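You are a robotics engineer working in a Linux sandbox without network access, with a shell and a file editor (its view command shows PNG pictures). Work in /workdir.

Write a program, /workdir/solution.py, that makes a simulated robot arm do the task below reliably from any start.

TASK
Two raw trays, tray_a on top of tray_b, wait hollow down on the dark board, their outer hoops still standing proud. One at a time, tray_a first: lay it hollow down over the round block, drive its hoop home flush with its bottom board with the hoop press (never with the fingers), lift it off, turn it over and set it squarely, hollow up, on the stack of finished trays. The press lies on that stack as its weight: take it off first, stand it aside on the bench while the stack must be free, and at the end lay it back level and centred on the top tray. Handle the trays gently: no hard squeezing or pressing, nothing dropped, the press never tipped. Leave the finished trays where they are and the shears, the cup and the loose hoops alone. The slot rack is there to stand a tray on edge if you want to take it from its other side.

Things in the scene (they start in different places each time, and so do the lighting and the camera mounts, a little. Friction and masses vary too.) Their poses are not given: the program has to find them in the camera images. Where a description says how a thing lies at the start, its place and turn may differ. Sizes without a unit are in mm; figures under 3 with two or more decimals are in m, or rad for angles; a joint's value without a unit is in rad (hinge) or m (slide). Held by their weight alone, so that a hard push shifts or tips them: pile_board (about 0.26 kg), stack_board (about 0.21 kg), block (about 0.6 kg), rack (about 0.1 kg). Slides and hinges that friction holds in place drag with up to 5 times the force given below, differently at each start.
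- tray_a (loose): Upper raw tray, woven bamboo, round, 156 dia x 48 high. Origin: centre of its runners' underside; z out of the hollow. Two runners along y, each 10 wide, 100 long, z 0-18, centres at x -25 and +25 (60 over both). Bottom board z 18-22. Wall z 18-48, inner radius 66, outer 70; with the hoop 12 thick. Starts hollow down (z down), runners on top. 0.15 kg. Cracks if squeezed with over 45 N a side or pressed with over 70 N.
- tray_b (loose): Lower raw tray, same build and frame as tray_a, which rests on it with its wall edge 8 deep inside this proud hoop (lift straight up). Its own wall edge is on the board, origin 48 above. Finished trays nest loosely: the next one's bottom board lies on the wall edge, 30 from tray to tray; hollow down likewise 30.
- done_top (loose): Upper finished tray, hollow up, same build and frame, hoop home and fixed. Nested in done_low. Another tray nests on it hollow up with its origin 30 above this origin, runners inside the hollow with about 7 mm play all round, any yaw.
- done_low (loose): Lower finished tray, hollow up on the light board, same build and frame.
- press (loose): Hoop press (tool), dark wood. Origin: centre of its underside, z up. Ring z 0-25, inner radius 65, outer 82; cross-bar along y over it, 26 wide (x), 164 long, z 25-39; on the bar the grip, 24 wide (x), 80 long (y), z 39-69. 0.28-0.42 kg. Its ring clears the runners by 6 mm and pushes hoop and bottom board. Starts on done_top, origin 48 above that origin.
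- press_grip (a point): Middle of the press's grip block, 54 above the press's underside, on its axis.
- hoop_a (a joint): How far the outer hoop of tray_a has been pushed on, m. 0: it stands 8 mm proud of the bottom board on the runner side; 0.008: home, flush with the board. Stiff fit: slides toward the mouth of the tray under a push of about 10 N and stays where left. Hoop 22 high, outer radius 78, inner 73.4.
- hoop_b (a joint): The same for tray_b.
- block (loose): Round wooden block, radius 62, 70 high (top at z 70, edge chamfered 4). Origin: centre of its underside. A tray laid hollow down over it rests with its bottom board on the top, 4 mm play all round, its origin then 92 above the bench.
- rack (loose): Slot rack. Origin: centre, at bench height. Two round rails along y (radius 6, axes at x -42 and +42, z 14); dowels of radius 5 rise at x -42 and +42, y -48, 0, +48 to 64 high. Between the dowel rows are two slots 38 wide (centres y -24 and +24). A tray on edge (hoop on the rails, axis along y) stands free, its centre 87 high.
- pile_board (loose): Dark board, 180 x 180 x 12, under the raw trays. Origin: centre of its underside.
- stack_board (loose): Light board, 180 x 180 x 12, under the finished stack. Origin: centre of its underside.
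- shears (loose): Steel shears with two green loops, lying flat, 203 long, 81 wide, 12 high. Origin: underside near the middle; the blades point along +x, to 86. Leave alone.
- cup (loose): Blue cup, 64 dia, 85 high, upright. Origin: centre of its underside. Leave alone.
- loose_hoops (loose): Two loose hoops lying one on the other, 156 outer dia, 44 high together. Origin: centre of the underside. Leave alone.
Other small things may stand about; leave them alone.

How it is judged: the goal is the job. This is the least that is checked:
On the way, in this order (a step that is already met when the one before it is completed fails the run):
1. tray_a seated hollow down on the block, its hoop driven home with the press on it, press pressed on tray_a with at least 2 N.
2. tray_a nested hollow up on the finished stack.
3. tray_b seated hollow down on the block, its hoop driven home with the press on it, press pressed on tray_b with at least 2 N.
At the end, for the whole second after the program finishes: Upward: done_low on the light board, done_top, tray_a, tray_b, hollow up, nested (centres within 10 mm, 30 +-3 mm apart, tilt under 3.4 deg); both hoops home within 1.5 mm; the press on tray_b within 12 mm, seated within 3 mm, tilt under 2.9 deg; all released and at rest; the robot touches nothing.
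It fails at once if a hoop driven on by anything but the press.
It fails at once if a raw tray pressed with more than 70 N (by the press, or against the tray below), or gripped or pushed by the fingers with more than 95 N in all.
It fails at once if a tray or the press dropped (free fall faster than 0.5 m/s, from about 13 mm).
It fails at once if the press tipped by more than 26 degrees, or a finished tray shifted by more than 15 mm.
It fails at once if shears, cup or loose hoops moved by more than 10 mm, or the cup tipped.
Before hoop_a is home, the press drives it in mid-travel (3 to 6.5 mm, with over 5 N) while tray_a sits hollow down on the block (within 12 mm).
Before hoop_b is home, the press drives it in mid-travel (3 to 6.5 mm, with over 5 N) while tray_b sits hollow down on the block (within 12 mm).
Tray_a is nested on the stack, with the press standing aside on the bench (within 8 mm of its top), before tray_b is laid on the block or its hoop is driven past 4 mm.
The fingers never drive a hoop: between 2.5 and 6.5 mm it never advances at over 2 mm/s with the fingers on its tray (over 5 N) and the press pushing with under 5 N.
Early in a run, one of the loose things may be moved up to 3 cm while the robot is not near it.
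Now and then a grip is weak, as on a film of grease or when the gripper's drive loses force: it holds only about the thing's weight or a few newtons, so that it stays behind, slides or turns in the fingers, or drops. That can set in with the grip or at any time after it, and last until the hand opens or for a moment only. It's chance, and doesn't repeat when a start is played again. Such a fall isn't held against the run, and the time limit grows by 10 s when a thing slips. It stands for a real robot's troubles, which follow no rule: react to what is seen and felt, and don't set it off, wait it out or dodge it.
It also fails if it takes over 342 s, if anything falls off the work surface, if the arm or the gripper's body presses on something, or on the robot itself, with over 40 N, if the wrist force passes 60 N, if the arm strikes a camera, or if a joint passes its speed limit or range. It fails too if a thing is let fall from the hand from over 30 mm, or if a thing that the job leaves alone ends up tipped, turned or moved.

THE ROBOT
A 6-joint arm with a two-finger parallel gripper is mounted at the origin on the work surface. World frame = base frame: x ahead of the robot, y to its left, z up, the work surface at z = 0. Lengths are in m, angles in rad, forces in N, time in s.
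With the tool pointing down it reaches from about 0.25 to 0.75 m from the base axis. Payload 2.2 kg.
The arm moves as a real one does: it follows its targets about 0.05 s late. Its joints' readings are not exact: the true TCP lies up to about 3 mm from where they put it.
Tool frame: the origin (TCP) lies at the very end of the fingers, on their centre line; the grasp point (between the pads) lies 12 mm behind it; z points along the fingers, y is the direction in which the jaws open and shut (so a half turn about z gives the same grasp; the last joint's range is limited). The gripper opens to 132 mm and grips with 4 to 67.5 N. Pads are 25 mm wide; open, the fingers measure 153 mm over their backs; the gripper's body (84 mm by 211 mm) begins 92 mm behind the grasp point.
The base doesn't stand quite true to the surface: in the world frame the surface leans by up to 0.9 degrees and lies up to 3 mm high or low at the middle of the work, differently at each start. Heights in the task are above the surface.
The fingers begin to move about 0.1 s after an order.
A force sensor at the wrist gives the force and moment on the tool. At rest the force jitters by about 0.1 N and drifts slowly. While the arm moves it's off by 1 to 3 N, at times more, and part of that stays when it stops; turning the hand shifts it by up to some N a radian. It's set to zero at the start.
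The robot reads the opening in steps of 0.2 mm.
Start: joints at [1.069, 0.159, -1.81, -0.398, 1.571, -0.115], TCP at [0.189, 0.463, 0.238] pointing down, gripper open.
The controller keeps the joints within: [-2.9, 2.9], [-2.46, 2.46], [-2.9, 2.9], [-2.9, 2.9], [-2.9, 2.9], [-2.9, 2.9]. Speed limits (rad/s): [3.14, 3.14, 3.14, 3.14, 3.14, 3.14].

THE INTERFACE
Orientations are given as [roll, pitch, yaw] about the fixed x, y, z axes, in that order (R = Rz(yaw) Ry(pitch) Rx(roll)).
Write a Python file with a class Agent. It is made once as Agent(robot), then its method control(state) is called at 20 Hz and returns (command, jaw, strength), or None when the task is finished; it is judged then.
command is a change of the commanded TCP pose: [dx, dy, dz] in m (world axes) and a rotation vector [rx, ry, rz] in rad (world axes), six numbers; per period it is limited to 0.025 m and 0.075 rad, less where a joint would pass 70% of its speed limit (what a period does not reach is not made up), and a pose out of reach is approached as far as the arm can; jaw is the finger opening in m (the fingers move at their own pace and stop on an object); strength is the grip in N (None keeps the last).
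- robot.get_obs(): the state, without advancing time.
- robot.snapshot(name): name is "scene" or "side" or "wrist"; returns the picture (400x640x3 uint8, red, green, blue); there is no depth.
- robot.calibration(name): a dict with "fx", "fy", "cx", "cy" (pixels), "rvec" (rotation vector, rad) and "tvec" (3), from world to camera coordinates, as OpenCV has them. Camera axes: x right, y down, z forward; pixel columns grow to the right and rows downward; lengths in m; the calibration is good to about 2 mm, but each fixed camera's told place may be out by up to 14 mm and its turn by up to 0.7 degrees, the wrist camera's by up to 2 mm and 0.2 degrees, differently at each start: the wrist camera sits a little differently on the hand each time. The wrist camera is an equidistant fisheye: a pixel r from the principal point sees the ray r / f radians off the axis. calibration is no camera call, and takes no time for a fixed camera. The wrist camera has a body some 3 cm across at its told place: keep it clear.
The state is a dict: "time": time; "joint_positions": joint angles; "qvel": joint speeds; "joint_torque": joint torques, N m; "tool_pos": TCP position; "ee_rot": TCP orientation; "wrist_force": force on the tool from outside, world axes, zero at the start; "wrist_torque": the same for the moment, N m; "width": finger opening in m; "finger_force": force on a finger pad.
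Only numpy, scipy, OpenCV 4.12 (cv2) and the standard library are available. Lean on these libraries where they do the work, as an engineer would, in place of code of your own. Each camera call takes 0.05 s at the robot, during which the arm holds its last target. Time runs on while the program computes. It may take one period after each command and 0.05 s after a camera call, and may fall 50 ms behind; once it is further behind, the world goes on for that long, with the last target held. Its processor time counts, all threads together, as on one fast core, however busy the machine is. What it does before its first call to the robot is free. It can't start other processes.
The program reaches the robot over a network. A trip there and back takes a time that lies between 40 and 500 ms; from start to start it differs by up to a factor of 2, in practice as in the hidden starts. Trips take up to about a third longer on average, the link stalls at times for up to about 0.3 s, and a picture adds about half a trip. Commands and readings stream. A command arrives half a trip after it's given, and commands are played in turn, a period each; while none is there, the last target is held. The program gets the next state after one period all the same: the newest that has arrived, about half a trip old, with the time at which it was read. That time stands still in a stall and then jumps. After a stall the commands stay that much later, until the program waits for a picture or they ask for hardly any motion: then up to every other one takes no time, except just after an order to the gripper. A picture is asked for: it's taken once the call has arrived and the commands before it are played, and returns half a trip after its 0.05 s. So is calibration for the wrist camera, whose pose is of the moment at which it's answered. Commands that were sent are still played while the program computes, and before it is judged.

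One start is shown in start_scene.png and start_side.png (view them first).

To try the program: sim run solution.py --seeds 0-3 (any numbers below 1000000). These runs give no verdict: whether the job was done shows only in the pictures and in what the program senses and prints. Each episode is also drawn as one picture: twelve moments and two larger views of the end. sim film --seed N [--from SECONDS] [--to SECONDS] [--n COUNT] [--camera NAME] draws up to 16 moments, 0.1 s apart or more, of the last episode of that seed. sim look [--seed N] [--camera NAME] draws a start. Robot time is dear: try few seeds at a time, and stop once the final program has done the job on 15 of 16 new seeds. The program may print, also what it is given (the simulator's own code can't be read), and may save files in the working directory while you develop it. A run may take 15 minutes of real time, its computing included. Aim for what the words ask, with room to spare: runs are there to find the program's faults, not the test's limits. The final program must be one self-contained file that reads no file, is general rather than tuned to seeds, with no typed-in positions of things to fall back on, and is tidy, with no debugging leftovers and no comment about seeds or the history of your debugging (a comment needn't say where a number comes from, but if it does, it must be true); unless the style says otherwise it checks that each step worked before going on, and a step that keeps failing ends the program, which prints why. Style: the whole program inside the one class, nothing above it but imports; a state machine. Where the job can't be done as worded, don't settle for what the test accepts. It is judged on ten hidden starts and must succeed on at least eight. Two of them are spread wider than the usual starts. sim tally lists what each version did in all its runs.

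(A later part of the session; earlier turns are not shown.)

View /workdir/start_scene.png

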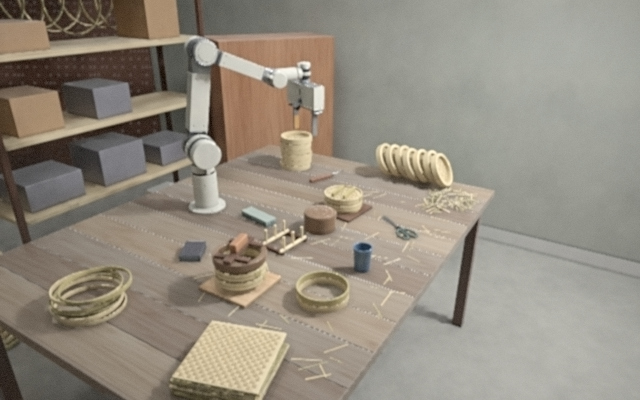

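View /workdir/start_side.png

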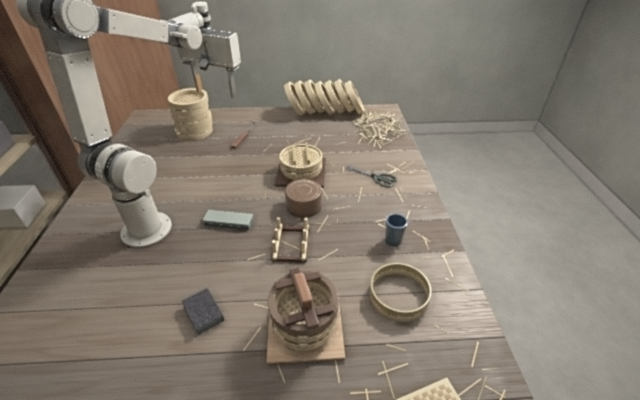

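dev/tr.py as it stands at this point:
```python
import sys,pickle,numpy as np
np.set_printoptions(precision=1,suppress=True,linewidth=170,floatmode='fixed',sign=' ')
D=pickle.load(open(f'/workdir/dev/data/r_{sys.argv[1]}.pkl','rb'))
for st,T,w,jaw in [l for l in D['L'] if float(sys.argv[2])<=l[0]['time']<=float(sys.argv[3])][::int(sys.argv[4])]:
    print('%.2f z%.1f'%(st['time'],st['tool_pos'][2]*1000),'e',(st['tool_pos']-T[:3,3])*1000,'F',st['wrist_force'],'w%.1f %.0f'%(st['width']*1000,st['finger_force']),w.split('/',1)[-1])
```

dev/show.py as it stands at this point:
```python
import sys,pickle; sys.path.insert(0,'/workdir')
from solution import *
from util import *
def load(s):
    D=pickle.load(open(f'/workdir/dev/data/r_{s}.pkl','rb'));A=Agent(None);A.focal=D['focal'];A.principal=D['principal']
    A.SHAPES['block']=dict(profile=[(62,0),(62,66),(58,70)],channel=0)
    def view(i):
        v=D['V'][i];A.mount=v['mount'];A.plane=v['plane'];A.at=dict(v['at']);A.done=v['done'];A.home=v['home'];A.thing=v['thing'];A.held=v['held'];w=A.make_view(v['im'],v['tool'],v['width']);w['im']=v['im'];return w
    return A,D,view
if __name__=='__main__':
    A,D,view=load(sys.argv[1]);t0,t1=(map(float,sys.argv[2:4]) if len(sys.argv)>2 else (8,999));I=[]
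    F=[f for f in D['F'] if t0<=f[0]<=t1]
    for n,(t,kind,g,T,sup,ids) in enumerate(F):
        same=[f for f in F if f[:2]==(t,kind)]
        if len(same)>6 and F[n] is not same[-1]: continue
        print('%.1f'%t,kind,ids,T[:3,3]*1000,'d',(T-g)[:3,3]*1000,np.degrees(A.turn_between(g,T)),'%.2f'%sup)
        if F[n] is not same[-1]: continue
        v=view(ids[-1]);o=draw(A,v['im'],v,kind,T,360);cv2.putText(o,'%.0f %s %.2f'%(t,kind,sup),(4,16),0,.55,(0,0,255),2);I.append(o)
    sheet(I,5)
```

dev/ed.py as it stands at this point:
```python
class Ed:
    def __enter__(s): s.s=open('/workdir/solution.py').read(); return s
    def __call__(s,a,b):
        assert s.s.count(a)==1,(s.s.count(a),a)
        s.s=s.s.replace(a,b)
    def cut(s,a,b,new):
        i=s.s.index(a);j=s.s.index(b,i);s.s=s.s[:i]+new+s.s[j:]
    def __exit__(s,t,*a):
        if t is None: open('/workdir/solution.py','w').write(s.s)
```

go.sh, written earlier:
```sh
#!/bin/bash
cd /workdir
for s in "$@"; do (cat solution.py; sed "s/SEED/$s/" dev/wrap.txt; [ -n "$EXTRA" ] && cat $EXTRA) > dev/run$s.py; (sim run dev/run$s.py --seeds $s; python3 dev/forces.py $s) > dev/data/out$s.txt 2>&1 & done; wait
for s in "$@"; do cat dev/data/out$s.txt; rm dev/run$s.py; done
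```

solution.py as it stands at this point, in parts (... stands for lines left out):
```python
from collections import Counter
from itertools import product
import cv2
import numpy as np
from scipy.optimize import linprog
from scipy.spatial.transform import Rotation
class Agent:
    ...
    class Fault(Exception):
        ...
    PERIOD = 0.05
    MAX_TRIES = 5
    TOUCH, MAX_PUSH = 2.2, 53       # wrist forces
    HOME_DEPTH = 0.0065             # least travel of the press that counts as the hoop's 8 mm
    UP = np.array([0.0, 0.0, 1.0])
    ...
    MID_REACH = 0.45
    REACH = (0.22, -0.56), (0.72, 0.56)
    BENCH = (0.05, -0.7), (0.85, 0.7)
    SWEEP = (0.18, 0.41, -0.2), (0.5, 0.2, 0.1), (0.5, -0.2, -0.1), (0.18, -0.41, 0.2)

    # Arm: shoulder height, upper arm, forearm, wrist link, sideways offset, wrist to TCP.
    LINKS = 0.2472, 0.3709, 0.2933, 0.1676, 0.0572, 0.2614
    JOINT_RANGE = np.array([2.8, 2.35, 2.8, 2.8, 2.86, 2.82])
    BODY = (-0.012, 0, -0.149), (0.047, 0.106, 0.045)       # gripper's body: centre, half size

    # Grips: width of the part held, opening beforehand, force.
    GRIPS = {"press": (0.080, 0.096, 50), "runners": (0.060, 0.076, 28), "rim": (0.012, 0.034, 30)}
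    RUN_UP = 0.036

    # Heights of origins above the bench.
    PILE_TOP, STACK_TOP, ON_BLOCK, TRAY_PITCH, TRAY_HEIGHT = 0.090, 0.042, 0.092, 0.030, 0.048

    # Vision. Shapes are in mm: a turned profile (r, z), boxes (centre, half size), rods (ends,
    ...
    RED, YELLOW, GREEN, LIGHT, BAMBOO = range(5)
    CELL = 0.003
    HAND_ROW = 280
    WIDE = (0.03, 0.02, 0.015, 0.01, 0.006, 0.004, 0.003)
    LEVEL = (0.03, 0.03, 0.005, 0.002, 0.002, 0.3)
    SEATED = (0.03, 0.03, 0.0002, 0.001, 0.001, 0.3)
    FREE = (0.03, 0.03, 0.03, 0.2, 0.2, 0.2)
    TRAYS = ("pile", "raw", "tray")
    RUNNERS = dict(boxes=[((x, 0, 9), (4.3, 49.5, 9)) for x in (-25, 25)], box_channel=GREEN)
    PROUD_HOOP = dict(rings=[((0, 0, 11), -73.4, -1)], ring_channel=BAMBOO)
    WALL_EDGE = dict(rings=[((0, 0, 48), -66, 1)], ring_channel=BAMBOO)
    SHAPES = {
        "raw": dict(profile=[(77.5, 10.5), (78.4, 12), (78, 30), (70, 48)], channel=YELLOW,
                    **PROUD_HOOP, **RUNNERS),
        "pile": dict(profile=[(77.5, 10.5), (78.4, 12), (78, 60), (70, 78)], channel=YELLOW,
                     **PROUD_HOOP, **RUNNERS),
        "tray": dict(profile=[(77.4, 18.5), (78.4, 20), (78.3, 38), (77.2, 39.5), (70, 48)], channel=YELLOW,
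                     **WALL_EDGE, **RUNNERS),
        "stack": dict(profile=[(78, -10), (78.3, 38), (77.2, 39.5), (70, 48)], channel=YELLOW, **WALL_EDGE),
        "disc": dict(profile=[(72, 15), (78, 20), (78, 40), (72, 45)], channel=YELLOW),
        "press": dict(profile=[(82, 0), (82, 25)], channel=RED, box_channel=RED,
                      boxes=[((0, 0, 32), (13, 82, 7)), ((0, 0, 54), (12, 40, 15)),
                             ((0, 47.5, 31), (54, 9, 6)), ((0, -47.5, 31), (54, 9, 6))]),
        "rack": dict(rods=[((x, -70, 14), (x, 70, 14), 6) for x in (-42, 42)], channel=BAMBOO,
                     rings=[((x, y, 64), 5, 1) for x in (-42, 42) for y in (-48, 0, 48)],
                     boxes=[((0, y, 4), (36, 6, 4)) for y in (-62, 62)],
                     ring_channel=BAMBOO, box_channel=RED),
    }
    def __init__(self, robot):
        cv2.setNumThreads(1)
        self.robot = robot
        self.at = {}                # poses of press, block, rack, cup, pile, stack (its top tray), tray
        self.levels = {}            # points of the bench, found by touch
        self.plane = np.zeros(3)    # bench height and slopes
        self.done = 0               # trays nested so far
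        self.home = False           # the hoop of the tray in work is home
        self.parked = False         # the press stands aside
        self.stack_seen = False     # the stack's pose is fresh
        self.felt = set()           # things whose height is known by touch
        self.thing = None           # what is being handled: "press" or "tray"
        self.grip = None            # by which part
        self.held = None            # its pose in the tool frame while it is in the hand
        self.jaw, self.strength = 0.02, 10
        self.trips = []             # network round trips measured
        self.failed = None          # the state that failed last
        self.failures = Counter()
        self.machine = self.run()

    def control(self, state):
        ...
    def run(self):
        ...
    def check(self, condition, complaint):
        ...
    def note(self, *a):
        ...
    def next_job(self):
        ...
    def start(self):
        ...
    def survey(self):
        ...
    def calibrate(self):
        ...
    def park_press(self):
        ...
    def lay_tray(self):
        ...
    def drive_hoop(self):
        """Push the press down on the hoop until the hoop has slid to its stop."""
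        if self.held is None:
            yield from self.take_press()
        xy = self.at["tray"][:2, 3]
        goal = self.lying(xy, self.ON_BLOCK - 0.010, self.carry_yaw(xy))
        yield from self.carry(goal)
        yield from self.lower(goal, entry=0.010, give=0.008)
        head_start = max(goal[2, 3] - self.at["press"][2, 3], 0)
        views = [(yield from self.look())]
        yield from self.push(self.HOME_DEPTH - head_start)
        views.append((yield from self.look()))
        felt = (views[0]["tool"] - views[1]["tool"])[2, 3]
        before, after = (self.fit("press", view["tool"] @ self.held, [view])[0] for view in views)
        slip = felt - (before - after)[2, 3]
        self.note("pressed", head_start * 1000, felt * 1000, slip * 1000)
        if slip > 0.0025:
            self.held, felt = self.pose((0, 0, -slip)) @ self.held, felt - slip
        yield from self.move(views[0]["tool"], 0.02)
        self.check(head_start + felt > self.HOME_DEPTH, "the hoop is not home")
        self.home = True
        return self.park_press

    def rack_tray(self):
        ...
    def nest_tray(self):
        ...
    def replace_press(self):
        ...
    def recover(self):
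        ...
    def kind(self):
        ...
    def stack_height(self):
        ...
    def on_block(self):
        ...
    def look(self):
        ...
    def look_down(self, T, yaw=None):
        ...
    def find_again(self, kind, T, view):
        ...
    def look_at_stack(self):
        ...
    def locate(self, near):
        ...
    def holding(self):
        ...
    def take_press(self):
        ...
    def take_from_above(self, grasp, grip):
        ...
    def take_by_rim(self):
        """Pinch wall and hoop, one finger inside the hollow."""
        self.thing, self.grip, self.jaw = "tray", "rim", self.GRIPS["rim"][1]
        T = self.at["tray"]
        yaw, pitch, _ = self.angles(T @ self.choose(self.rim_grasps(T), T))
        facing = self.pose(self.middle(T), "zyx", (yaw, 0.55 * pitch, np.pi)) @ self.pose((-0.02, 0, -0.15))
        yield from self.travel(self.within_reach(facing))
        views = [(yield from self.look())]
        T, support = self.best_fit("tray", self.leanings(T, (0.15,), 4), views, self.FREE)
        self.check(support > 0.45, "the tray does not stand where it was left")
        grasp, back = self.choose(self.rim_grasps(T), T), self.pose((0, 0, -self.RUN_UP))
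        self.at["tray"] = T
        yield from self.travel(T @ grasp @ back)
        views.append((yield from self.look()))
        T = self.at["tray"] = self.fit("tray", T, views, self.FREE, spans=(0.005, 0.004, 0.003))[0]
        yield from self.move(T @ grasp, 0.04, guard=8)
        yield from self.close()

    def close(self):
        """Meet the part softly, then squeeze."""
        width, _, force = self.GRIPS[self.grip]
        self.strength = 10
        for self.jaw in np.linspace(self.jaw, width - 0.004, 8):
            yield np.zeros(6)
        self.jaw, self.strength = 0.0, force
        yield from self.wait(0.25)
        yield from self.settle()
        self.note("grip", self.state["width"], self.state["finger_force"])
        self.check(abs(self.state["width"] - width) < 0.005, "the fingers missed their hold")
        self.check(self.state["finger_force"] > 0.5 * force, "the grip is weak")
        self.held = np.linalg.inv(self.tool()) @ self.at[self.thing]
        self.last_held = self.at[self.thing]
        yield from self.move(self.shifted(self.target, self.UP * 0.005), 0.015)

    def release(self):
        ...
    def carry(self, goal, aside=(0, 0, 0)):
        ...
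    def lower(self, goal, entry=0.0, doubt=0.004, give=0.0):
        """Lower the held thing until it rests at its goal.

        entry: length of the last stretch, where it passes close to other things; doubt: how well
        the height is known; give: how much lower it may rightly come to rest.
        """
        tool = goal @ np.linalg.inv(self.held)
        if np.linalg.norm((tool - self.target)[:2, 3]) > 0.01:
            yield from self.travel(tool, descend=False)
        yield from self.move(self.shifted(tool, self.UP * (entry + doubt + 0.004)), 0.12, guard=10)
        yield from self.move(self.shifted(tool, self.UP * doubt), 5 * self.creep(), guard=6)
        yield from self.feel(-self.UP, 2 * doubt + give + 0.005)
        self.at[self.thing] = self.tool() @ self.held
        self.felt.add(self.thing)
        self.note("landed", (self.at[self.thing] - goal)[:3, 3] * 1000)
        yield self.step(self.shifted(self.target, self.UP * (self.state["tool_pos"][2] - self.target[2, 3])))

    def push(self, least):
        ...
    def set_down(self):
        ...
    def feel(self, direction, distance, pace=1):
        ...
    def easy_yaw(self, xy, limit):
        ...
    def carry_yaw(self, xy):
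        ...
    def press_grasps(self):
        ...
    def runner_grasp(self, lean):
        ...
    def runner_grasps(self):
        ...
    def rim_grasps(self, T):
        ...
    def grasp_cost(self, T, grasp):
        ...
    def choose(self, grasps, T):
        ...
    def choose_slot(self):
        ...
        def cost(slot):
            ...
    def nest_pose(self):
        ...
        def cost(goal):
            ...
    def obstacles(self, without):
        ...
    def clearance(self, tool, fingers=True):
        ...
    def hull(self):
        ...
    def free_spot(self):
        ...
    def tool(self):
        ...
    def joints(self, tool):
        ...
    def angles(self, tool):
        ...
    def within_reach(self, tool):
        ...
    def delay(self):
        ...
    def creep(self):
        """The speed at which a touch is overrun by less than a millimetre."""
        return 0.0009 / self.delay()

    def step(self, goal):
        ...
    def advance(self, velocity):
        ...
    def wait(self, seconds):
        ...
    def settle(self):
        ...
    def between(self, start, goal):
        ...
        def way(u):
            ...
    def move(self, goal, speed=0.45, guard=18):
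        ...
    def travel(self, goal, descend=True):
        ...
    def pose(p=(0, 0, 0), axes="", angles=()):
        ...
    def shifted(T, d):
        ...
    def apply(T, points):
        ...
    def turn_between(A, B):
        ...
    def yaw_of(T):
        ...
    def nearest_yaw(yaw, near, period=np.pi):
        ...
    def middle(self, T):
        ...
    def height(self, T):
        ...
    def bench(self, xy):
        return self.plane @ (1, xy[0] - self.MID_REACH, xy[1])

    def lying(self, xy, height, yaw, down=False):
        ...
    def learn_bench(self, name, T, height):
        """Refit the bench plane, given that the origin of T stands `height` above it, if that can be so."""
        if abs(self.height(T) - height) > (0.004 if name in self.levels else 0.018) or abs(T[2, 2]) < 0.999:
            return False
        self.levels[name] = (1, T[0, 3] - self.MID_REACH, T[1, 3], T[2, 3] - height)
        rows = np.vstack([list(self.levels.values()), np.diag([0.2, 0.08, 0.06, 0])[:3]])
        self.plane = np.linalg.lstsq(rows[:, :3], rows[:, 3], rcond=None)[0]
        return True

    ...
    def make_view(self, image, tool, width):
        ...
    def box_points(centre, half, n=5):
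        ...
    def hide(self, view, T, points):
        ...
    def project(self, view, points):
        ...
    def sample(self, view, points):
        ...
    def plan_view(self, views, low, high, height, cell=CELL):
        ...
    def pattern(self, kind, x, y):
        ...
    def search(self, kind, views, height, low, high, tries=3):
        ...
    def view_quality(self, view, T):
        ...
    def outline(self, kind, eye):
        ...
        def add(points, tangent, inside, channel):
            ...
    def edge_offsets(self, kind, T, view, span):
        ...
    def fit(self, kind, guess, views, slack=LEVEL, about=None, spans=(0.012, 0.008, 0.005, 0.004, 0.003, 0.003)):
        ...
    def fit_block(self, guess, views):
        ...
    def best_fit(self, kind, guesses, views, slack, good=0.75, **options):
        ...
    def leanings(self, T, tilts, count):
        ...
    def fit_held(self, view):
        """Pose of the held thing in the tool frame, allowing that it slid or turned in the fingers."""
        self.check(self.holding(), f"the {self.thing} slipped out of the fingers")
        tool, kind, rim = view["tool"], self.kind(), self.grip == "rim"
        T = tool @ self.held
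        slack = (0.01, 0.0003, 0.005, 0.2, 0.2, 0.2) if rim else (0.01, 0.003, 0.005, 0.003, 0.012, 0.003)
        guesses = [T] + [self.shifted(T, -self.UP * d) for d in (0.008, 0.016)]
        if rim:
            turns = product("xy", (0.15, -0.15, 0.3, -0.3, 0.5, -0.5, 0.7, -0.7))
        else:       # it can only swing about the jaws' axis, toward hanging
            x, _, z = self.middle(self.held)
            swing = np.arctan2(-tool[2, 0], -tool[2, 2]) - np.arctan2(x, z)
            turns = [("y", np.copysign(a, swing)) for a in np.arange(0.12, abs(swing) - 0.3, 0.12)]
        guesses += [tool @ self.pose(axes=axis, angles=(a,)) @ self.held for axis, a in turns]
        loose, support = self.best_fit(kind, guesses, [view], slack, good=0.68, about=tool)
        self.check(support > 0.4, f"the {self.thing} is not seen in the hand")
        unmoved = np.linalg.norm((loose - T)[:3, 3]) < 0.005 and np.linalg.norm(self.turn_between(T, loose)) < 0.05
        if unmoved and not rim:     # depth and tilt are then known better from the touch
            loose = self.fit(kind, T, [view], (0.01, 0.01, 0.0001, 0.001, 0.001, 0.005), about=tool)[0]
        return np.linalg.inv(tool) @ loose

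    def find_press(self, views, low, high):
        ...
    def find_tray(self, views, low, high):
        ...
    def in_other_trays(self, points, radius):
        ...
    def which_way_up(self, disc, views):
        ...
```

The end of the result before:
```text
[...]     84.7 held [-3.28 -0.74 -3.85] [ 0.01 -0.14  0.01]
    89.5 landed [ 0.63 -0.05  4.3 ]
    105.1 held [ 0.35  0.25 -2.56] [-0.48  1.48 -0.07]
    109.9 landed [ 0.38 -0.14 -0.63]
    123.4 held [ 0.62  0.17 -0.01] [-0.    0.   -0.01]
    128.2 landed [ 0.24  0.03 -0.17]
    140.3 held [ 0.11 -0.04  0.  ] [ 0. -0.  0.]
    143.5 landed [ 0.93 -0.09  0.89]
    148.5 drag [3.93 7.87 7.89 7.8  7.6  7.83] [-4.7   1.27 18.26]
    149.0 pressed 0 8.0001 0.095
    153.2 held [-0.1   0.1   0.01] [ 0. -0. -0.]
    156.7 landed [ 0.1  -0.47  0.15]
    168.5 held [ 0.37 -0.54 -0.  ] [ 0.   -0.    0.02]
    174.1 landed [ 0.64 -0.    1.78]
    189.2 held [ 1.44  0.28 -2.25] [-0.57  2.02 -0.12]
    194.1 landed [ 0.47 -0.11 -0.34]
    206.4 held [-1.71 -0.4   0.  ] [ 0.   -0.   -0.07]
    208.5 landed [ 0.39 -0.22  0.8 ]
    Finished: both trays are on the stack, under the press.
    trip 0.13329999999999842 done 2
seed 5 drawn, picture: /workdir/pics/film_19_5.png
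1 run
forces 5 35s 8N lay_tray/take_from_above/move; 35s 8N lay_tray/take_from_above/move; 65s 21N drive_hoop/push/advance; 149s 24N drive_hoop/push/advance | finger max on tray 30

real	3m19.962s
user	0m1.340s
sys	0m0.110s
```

```bash
cd /workdir/dev; grep -E "grip|spot" data/out2.txt; python3 tr.py 2 35.8 38 2; echo; python3 tr.py 2 66 82 14; echo;python3 tr.py 2 142 163 20; echo; python3 tr.py 3 111.5 114.5 3; cd ..; python3 dev/show.py 3 100 118
```

View /workdir/m.png

View /workdir/pics/film_17_2.png

```text
    7.7 spot 0.132 [0.21 0.29]
    19.2 grip 0.08 8.436
    19 s, park_press: the grip is weak
    28.9 grip 0.0798 49.9676
    47.1 grip 0.0598 28.0
    62.8 grip 0.0798 40.1554
    90.1 grip 0.0598 22.2301
    109.1 grip 0.0114 29.2252
    126.5 grip 0.0598 27.9949
    142.5 grip 0.0798 49.991
    169.9 grip 0.0598 27.9537
    189.0 grip 0.0114 29.4664
    205.7 grip 0.0798 50.0035
35.81 z47.3 e [ 0.2  0.1  0.8] F [-0.1 -0.2 -3.3] w79.8 50 lower/feel/advance
35.91 z46.9 e [ 0.2  0.1  0.8] F [-0.2  0.1 -3.4] w79.8 50 lower/feel/advance
36.01 z46.5 e [ 0.2  0.1  0.8] F [-0.1 -0.1 -3.3] w79.8 50 lower/feel/advance
36.10 z46.2 e [ 0.2  0.1  0.8] F [-0.2  0.1 -3.4] w79.8 50 lower/feel/advance
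36.21 z45.7 e [ 0.2  0.1  0.8] F [-0.3  0.0 -3.4] w79.8 50 lower/feel/advance
36.30 z45.4 e [ 0.2  0.1  0.8] F [-0.4 -0.1 -3.4] w79.8 50 lower/feel/advance
36.40 z45.1 e [ 0.3  0.1  0.0] F [-3.0 -1.5  6.3] w79.8 50 lower
36.51 z45.1 e [ 0.4  0.2 -0.0] F [-5.4 -4.3 18.5] w79.8 50 release/wait
36.61 z45.1 e [ 0.5  0.2 -0.0] F [-5.8 -5.1 22.3] w79.8 50 release/wait
36.71 z45.1 e [ 0.4  0.3 -0.1] F [-0.8 -1.4  0.2] w83.0 0 release/wait
36.81 z45.1 e [ 0.4  0.3 -0.1] F [-0.4 -0.1 -0.0] w94.2 0 release/wait
36.90 z45.1 e [ 0.4  0.3 -0.5] F [-0.4 -0.2 -0.2] w95.7 0 release/move
36.99 z45.1 e [ 0.5  0.3 -1.8] F [-0.3 -0.1 -0.0] w96.0 0 release/move
37.11 z44.4 e [-0.3 -0.4 -4.0] F [ 0.3 -0.1  0.1] w96.0 0 release/move
37.20 z44.4 e [-1.3 -1.4 -5.3] F [-0.4 -0.3 -0.5] w96.0 0 release/move
37.31 z46.2 e [-1.8 -1.8 -4.0] F [-0.2 -0.1  0.0] w96.0 0 release/move
37.41 z48.3 e [-1.2 -1.2 -2.3] F [-0.6  0.1  0.1] w96.0 0 release/move
37.51 z49.8 e [-0.3 -0.4 -3.7] F [-0.3 -0.1  0.2] w96.0 0 release/move
37.59 z50.0 e [-0.2 -0.3 -9.7] F [-0.3 -0.3  0.0] w96.0 0 release/move
37.59 z50.0 e [ -0.2  -0.3 -18.3] F [-0.3 -0.3  0.0] w96.0 0 release/move
37.80 z54.0 e [  0.4   0.4 -22.1] F [-0.1 -0.0  0.6] w96.0 0 release/move
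37.91 z54.0 e [  0.0  -0.0 -26.7] F [-0.6 -0.1 -0.5] w96.0 0 release/move

66.04 z159.5 e [-54.5  49.8   2.5] F [-0.3 -0.5 -5.0] w79.8 40 carry/travel/move
66.94 z157.3 e [-0.2  0.0  3.2] F [-0.5  0.2 -3.5] w79.8 40 lower/move
67.64 z139.3 e [ 0.4  0.5  4.2] F [-0.5 -0.2 -3.3] w79.8 40 lower/move
68.45 z128.7 e [ 0.0 -0.1  0.2] F [-0.2 -0.1 -3.5] w79.8 40 lower/feel/advance
69.15 z126.5 e [ 0.2 -0.1  0.7] F [-0.2  0.1 -3.4] w79.8 40 lower/feel/advance
70.08 z125.3 e [ 0.8 -0.1  0.1] F [ 0.8  0.8  2.1] w79.8 40 push/advance
70.78 z125.1 e [ 0.4 -0.0  1.9] F [ 0.9  1.2  4.0] w79.8 40 push/advance
71.47 z121.5 e [-0.1 -0.1  0.5] F [-0.6  0.6  3.6] w79.8 40 push/advance
72.18 z119.9 e [ 0.4 -0.4  1.0] F [-2.8  0.3  8.5] w79.8 40 push/advance
72.88 z117.9 e [ 0.6 -0.6  1.2] F [-2.5  0.6  8.4] w79.8 40 push/advance
73.58 z115.9 e [ 0.8 -0.8  1.3] F [-1.9  0.7  8.5] w79.8 40 push/advance
74.28 z113.9 e [ 1.0 -1.0  1.4] F [-1.2  1.0  8.4] w79.8 40 push/advance
74.97 z113.2 e [ 2.6 -1.6  2.9] F [-3.7  0.3 16.9] w79.8 40 push/advance
75.90 z113.2 e [ 2.8 -1.5 -2.1] F [-3.9 -0.2 20.0] w79.8 40 move
76.60 z123.0 e [-0.9 -0.4 -3.0] F [-0.1 -0.2 -2.4] w79.8 40 carry/travel/move
77.30 z154.5 e [ 3.3 -2.9  0.8] F [-0.2  0.0 -2.9] w79.8 40 carry/travel/move
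77.99 z153.4 e [ 45.7 -43.6   0.7] F [ 0.3 -0.4 -4.1] w79.8 40 carry/travel/move
78.70 z152.9 e [ 29.8 -27.9   1.1] F [-0.4  0.8 -3.1] w79.8 40 carry/travel/move
79.61 z144.2 e [  9.0  10.1  29.0] F [ 0.5  1.0 -1.0] w79.8 40 lower/travel/move
80.32 z92.2 e [  1.6   1.9  26.8] F [-0.6 -0.5 -3.0] w79.8 40 lower/move
81.01 z58.3 e [ 0.5  0.8  2.9] F [-0.4  0.1 -3.4] w79.8 40 lower/feel/settle/wait
81.83 z54.9 e [ 0.5  0.7 -0.5] F [ 1.5  1.2  3.3] w79.8 40 release/wait

142.03 z48.7 e [ 0.2 -0.0 -0.3] F [-0.2 -0.3  0.1] w84.3 0 take_press/take_from_above/close/wait
143.25 z54.3 e [ -0.6  -0.9 -12.4] F [-0.5 -0.0 -4.2] w79.8 50 carry/travel/move
144.25 z143.7 e [ -0.5  -0.7 -20.9] F [-0.6  0.5 -3.6] w79.8 50 carry/travel/move
145.26 z187.2 e [-42.5  40.0   1.1] F [-1.0  1.5 -3.7] w79.8 50 carry/travel/move
146.26 z187.2 e [-47.6  45.4   2.6] F [ 0.9 -0.2 -2.4] w79.8 50 carry/travel/move
147.50 z160.7 e [  1.3   0.3  16.0] F [-0.3  0.0 -4.2] w79.8 50 lower/move
148.48 z132.8 e [ 0.2 -0.1  3.5] F [-0.0 -0.0 -3.4] w79.8 50 lower/move
149.61 z128.6 e [ 1.0 -0.1 -0.2] F [-1.7  0.0  2.2] w79.8 50 look/wait
150.82 z128.4 e [ 0.5 -0.0  2.7] F [-0.4 -0.5  8.3] w79.8 50 push/advance
151.81 z125.1 e [ 0.3  0.0  2.4] F [-0.9  0.1  8.1] w79.8 50 push/advance
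152.82 z121.9 e [ 0.2  0.1  2.3] F [-1.3  0.6  8.4] w79.8 50 push/advance
154.02 z121.1 e [ 1.9  0.1  3.4] F [-6.9 -1.0 21.9] w79.8 50 move
155.01 z125.6 e [ -2.7  -0.1 -11.2] F [ 0.0  0.3 -3.3] w79.8 50 carry/travel/move
156.01 z184.3 e [ 11.7 -10.8  -0.0] F [-0.2  0.0 -3.5] w79.8 50 carry/travel/move
157.01 z189.1 e [ 49.2 -42.6   1.5] F [-0.7 -0.1 -3.2] w79.8 50 carry/travel/move
158.21 z187.2 e [-0.0 -0.0 13.9] F [-0.6 -0.2 -3.4] w79.8 50 lower/move
159.22 z82.4 e [  0.8   0.3  17.0] F [-0.3 -0.2 -3.6] w79.8 50 lower/move
160.32 z57.9 e [ 0.2  0.2  0.9] F [-0.1 -0.2 -3.4] w79.8 50 lower/feel/advance
161.38 z54.0 e [ 0.1  0.1  0.7] F [-0.4 -0.1 -3.3] w79.8 50 lower/feel/advance
162.37 z50.2 e [ 0.2  0.0  0.8] F [-0.3 -0.1 -3.6] w79.8 50 lower/feel/advance

111.53 z111.1 e [ 0.1 -0.0  4.5] F [ 0.4  0.2 -1.3] w11.2 30 lower/move
111.67 z108.6 e [ 0.1 -0.0  4.0] F [-0.1  0.4 -1.4] w11.2 30 lower/move
111.83 z106.1 e [ 0.1 -0.0  1.6] F [ 0.1  0.1 -1.4] w11.2 30 lower/feel/settle/wait
112.12 z104.1 e [ 0.0  0.0 -0.1] F [ 0.2  0.2 -1.7] w11.2 30 lower/feel/advance
112.26 z104.1 e [ 0.0  0.0  0.4] F [-0.0  0.2 -1.7] w11.2 30 lower/feel/advance
112.34 z104.2 e [ 0.2 -0.0  0.9] F [-0.1  0.3 -1.5] w11.2 30 lower/feel/advance
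112.55 z103.8 e [ 0.3 -0.2  1.0] F [-0.0  0.1 -1.1] w11.2 30 lower/feel/advance
112.72 z103.6 e [ 0.5 -0.3  1.3] F [-0.2  0.3 -0.1] w11.2 30 lower/feel/advance
112.87 z103.3 e [ 0.5 -0.3 -0.2] F [ 0.5  0.0  1.5] w11.2 30 release/wait
113.01 z103.0 e [ 0.6 -0.4 -0.4] F [ 0.3 -0.4  2.0] w11.2 30 release/wait
113.16 z102.9 e [ 0.6 -0.2 -0.5] F [ 0.1 -0.1  0.2] w22.5 0 release/wait
113.30 z102.5 e [ 0.2 -0.5 -1.9] F [ 0.1  0.3 -0.3] w33.4 0 release/move
113.46 z102.2 e [-0.2 -1.2 -4.2] F [ 0.1  0.4 -0.2] w33.9 0 release/move
113.62 z101.7 e [-1.2 -1.4 -6.2] F [ 0.2  0.2 -0.4] w34.1 0 release/move
113.76 z104.6 e [-1.4 -1.5 -3.8] F [ 0.3 -0.1 -0.2] w34.1 0 release/move
113.92 z107.0 e [-1.9 -3.7 -6.5] F [ 0.3  0.2 -0.0] w34.1 0 release/move
114.06 z107.9 e [ -2.5  -7.4 -16.6] F [ 0.5 -0.2 -0.3] w34.1 0 release/move
114.20 z113.7 e [ -3.3  -7.4 -20.4] F [-0.1 -0.5 -0.9] w34.1 0 release/move
114.37 z128.4 e [-1.2 -2.9 -8.6] F [ 0.5 -0.5 -0.0] w34.1 0 release/move
100.1 tray [19] [450.8 146.8  82.1] d [-3.6 -2.6 -4.4] [-1.7  0.3 -0.9] 0.68
100.1 tray [19] [450.7 146.7  82.3] d [-3.7 -2.3 -8.6] [-10.    1.8  -0.8] 0.68
100.1 tray [19] [450.9 146.7  82.3] d [-3.5 -2.7 -3.5] [-0.3  0.  -1.1] 0.68
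100.1 tray [19] [450.7 146.7  82.1] d [-3.6 -2.4  0. ] [ 6.6 -1.2 -0.8] 0.67
100.1 tray [19] [450.7 146.8  82.1] d [-3.6 -2.6 -5.1] [-3.1  0.5 -1. ] 0.67
102.5 tray [19, 20] [450.4 146.   83.9] d [-0.3 -0.6  1.6] [ 0.1 -0.   0.2] 0.73
109.0 tray [21] [ 431.  -142.7  106.5] d [-0.2  1.   0.6] [0.1 0.3 1. ] 0.94
116.1 stack [22] [ 419.  -305.7   67.4] d [-1.6 -2.2  0.6] [-0.   0.  -0.5] 0.77
```

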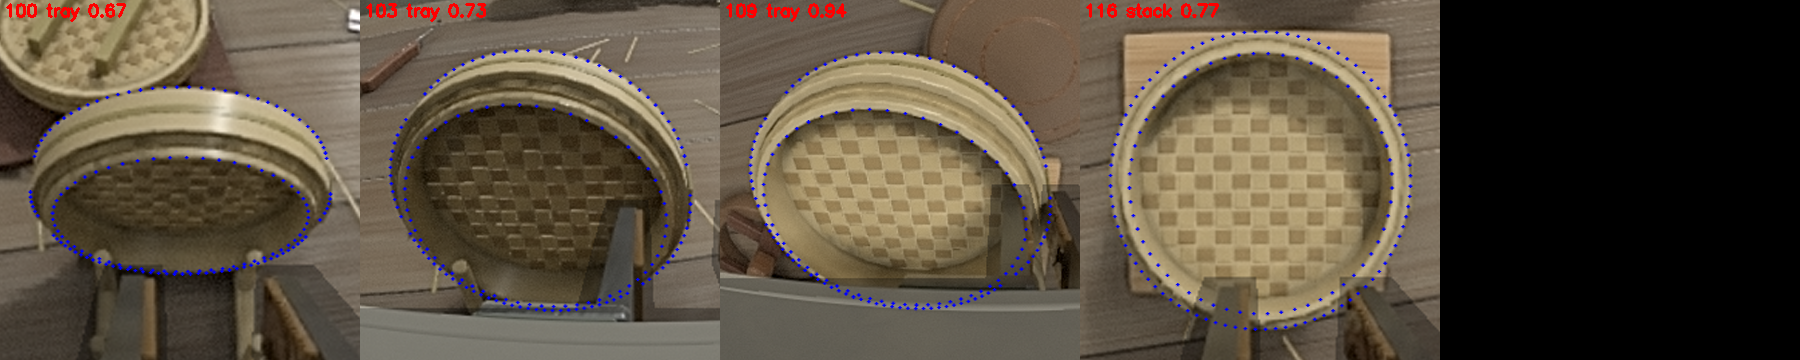

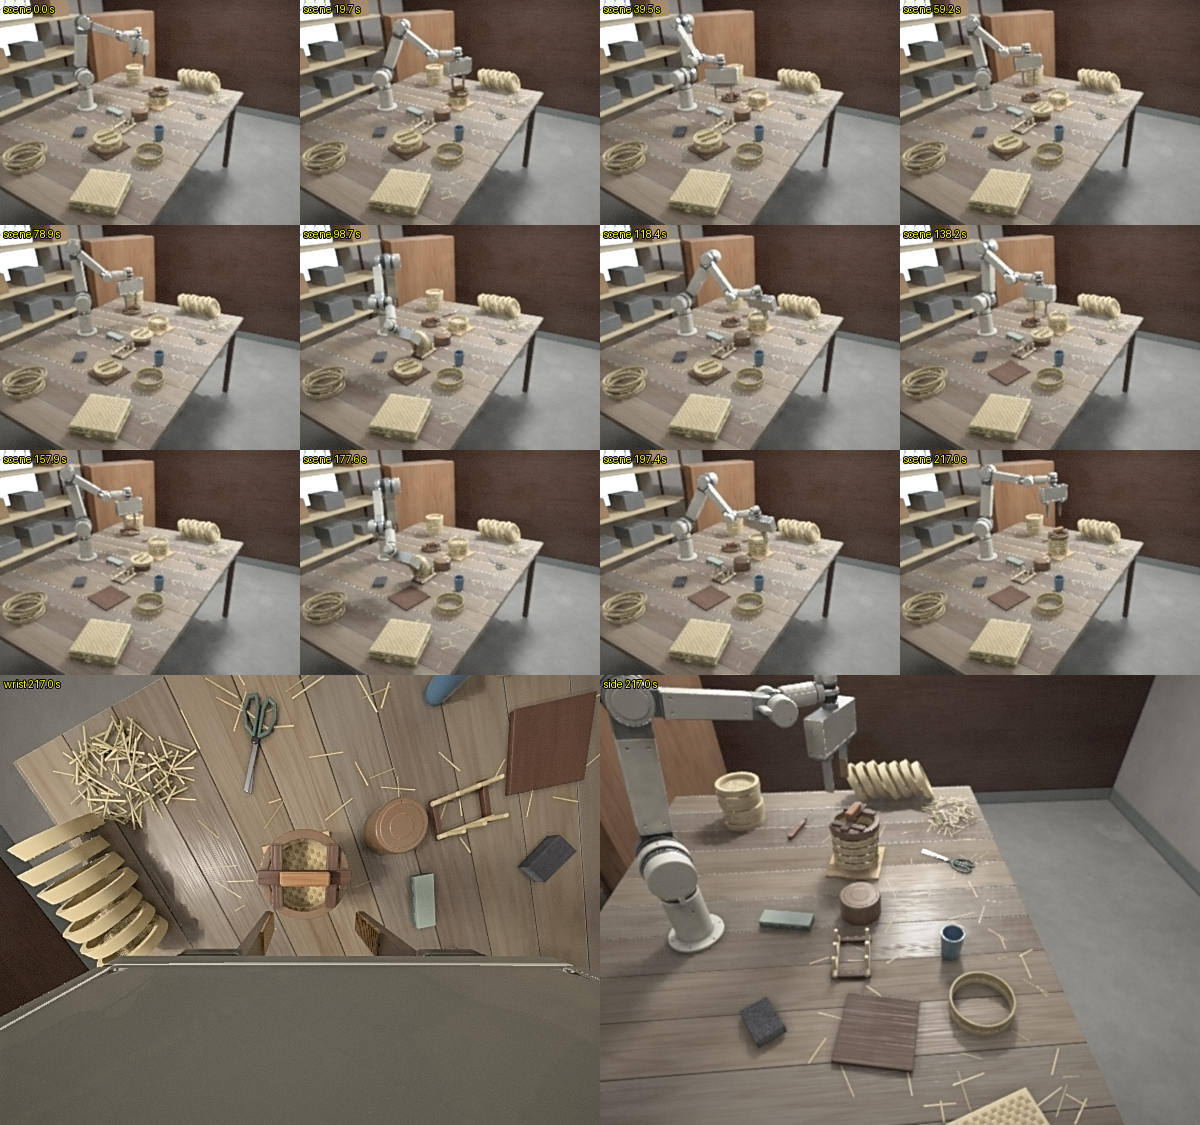

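```bash
cd /workdir/dev; python3 - <<'E'
from ed import Ed
with Ed() as r:
    r("(0.080, 0.096, 50)","(0.080, 0.096, 35)")
    r('''        views = [(yield from self.look())]
        yield from self.push''','''        self.strength = 60
        views = [(yield from self.look())]
        yield from self.push''')
    r('''        self.check(head_start + felt''','''        self.strength = self.GRIPS["press"][2]
        self.check(head_start + felt''')
    r('''overrun by less than a millimetre."""
        return 0.0009 / self.delay()''','''overrun by under a millimetre; less where the arm is stiffer."""
        return 0.0009 * np.clip(2.2 * np.hypot(*self.target[:2, 3]) - 0.2, 0.5, 1) / self.delay()''')
    r('''        unmoved = np.linalg.norm((loose - T)[:3, 3]) < 0.005 and np.linalg.norm(self.turn_between(T, loose)) < 0.05
        if unmoved and not rim:''','''        unmoved = (T - loose)[2, 3] < 0.004 and np.linalg.norm(self.turn_between(T, loose)) < 0.07
        self.slid |= not unmoved
        if unmoved and not rim and not self.slid:''')
    r('''        self.last_held = self.at[self.thing]
''','''        self.last_held, self.slid = self.at[self.thing], False
''')
    r('''            self.held, felt = self.pose((0, 0, -slip)) @ self.held, felt - slip
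''','''            self.held, self.slid, felt = self.pose((0, 0, -slip)) @ self.held, True, felt - slip
''')
    r('''        tool = goal @ np.linalg.inv(self.held)
        if np''','''        tool, doubt = goal @ np.linalg.inv(self.held), doubt + 0.005 * self.slid
        if np''')
    r('''        self.felt.add(self.thing)
''','''        self.felt.add(self.thing)
        if self.slid:
            self.felt.remove(self.thing)
''')
    r('''        if abs(self.height(T) - height) > (0.004 if name in self.levels else 0.018) or abs(T[2, 2]) < 0.999:
''','''        leeway = 0.002 if name in self.levels else 0.018
        if self.slid or abs(self.height(T) - height) > leeway or abs(T[2, 2]) < 0.999:
''')
    r('''        return self.plane @ (1, xy[0] - self.MID_REACH, xy[1])
''','''        """Height of the bench: its plane, corrected near the points that were felt."""
        place = np.array((1, xy[0] - self.MID_REACH, xy[1]))
        felt = np.reshape(list(self.levels.values()), (-1, 4))
        near = np.exp(-((felt[:, :3] - place) ** 2).sum(1) / 0.1 ** 2)
        return self.plane @ place + near @ (felt[:, 3] - felt[:, :3] @ self.plane)
''')
    r('''        self.jaw, self.strength = 0.02''','''        self.slid = False           # it has moved in the fingers since they closed
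        self.jaw, self.strength = 0.02''')
E
cat > drop.txt <<'E'

Logged = Agent
class Agent(Logged):
    PLAN = PLANHERE
    n=0; opening=0
    def control(s,st):
        c=super().control(st)
        if c is None: return c
        w=s.where()
        if s.PLAN and w.startswith(s.PLAN[0][0]) and s.held is not None:
            s.n+=np.hypot(*c[0][:2])>1e-5 or 'lower' in w
            if s.n>=s.PLAN[0][1]: s.note('TEST DROP',w); s.opening=6; s.n=0; s.PLAN=s.PLAN[1:]
        if s.opening: s.opening-=1; return c[0],s.GRIPS[s.grip][0]+.008,c[2]
        return c
E
sed "s|PLANHERE|[('lay_tray/carry',12),('nest_tray/carry',32),('drive_hoop/carry',22)]|" drop.txt > d1.txt
sed "s|PLANHERE|[('rack_tray/carry',22),('nest_tray/carry',18)]|" drop.txt > d2.txt
cd ..; (EXTRA=dev/d1.txt dev/go.sh 6 > a.txt &  EXTRA=dev/d2.txt dev/go.sh 7 > b.txt; wait); cat a.txt b.txt | grep -v -E " grip 0| held \["
```

```text
seed 6: ran (320.52 s, 2.65 s of it while the program computed)
  peaks (forces smoothed over 0.04 s; joint_speed as a share of its limit): {'wrist_N': 23.95, 'joint_speed': 0.52}
  printed:
    7.6 spot 0.1302 [0.36 0.22]
    13.0 mount [0.13 1.42] {'rack': [452.0, -128.0], 'block': [539.0, 71.0], 'pile': [530.0, -394.0], 'press': [580.0, 346.0], 'cup': [812.0, -142.0], 'stack': [580.0, 346.0], 'tray': [530.0, -394.0]}
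    17.7 touch 1.8022
    25.7 landed [0.43 0.02 7.04]
    33.6 touch -0.5725
    36 s, lay_tray: the grip is weak
    44.6 touch -1.3025
    48.9 TEST DROP lay_tray/carry/travel/move
    50 s, lay_tray: the tray slipped out of the fingers
    56.0 located [ 433.8  -260.71   67.48] [ 0.28 -0.08 -0.96] 0.6091
    62.5 touch -1.0908
    71 s, lay_tray: something is in the way
    75 s, lay_tray: something is in the way
    76.6 spot 0.1311 [0.37 0.45]
    92.1 located [366.21 441.96  57.03] [ 0.03  0.02 -1.  ] 0.7164
    98.5 touch 0.087
    108.7 landed [0.83 0.03 3.5 ]
    118.2 touch -0.7497
    128.1 landed [ 0.88  0.14 -3.62]
    134.0 drag [ 2.58  7.88  8.1   7.84  8.17  7.99  7.85 11.11 10.93 11.11] [-5.88  0.61 21.53]
    134.5 pressed 3.6187 12.5806 4.218
    144.5 landed [ 0.59  0.22 -2.97]
    163.8 landed [ 0.49 -0.16  0.16]
    176.2 TEST DROP nest_tray/carry/travel/move
    177 s, nest_tray: the tray slipped out of the fingers
    183.8 located [521.15 199.18   3.94] [0. 0. 1.] 0.7476
    198.0 landed [0.67 0.05 0.55]
    215.9 landed [ 0.67  0.08 -3.5 ]
    224.6 touch 1.7424
    230.1 TEST DROP drive_hoop/carry/travel/move
    231 s, drive_hoop: the press slipped out of the fingers
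    236.6 located [550.96  56.59  75.28] [0.01 0.01 1.  ] 0.6531
    240.9 touch 3.6155
    251.1 landed [  0.66  -0.22 -11.65]
    252.4 drag [0.97] [-2.04 -1.04 11.78]
    252.8 pressed 11.6505 0.3855 -0.6785
    261.0 landed [ 0.39  0.36 -3.91]
    271.2 touch 0.2526
    284.3 landed [ 0.58 -0.16 -1.69]
    301.3 landed [0.59 0.16 1.61]
    316.2 landed [0.33 0.65 0.24]
    Finished: both trays are on the stack, under the press.
    trip 0.10000000000001208 done 2
seed 6 drawn, picture: /workdir/pics/film_20_6.png
1 run
forces 6 10s 9N calibrate/look_down/travel; 34s 8N lay_tray/take_from_above/move; 75s 8N recover/settle/wait; 99s 8N lay_tray/take_from_above/move; 134s 24N drive_hoop/push/advance; 225s 8N drive_hoop/take_press/take_from_above; 253s 13N drive_hoop/push/advance; 261s 8N park_press/release/wait | finger max on tray 29
seed 7: ran (274.65 s, 1.93 s of it while the program computed)
  peaks (forces smoothed over 0.04 s; joint_speed as a share of its limit): {'wrist_N': 21.47, 'joint_speed': 0.54}
  printed:
    7.5 spot 0.1284 [ 0.31 -0.48]
    12.9 mount [-0.43  0.92] {'rack': [506.0, 58.0], 'block': [443.0, -133.0], 'pile': [513.0, 326.0], 'press': [505.0, -316.0], 'cup': [740.0, -112.0], 'stack': [505.0, -316.0], 'tray': [513.0, 326.0]}
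    16.7 touch 2.7845
    26.6 landed [ 0.27 -0.42 -2.92]
    34.6 touch 0.6255
    44.9 landed [ 0.61 -0.13  3.18]
    61.0 landed [ 0.61 -0.17 -3.29]
    65.5 drag [1.69 8.04 8.07 8.08 8.09 9.29] [-3.59  1.15 18.45]
    66.0 pressed 3.294 7.2589 0.5158
    72.7 landed [ 0.58 -0.28  0.73]
    83.8 TEST DROP rack_tray/carry/travel/move
    84 s, rack_tray: the tray slipped out of the fingers
    90.6 located [502.37  32.29  90.2 ] [-0.02 -0.02 -1.  ] 0.7658
    96.2 touch -1.6625
    99 s, lay_tray: the grip is weak
    107.7 touch -3.1349
    119.1 landed [ 0.32  0.04 -3.3 ]
    137.9 landed [ 0.59 -0.12 -0.97]
    149.9 TEST DROP nest_tray/carry/travel/move
    161.0 landed [ 0.25 -0.13 -3.25]
    172.4 touch -1.4492
    184.9 landed [ 0.35 -0.05 -2.75]
    193.3 touch 1.3238
    205.1 landed [ 0.69 -0.21 -3.64]
    210.1 drag [0.61 8.06 7.9  8.02 7.71 7.98] [-3.99  1.31 18.77]
    210.5 pressed 3.6397 7.7856 0.5675
    218.2 landed [ 0.36 -0.04 -0.95]
    236.2 landed [ 0.55 -0.23 -2.75]
    255.3 landed [ 0.29 -0.11 -1.48]
    270.5 landed [ 0.45 -0.16 -0.22]
    Finished: both trays are on the stack, under the press.
    trip 0.10829999999998563 done 2
seed 7 drawn, picture: /workdir/pics/film_21_7.png
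1 run
forces 7 17s 10N park_press/take_press/take_from_above; 35s 8N lay_tray/take_from_above/move; 66s 21N drive_hoop/push/advance; 178s 9N lay_tray/carry/travel; 211s 21N drive_hoop/push/advance; 213s 9N park_press/carry/travel | finger max on tray 30
```

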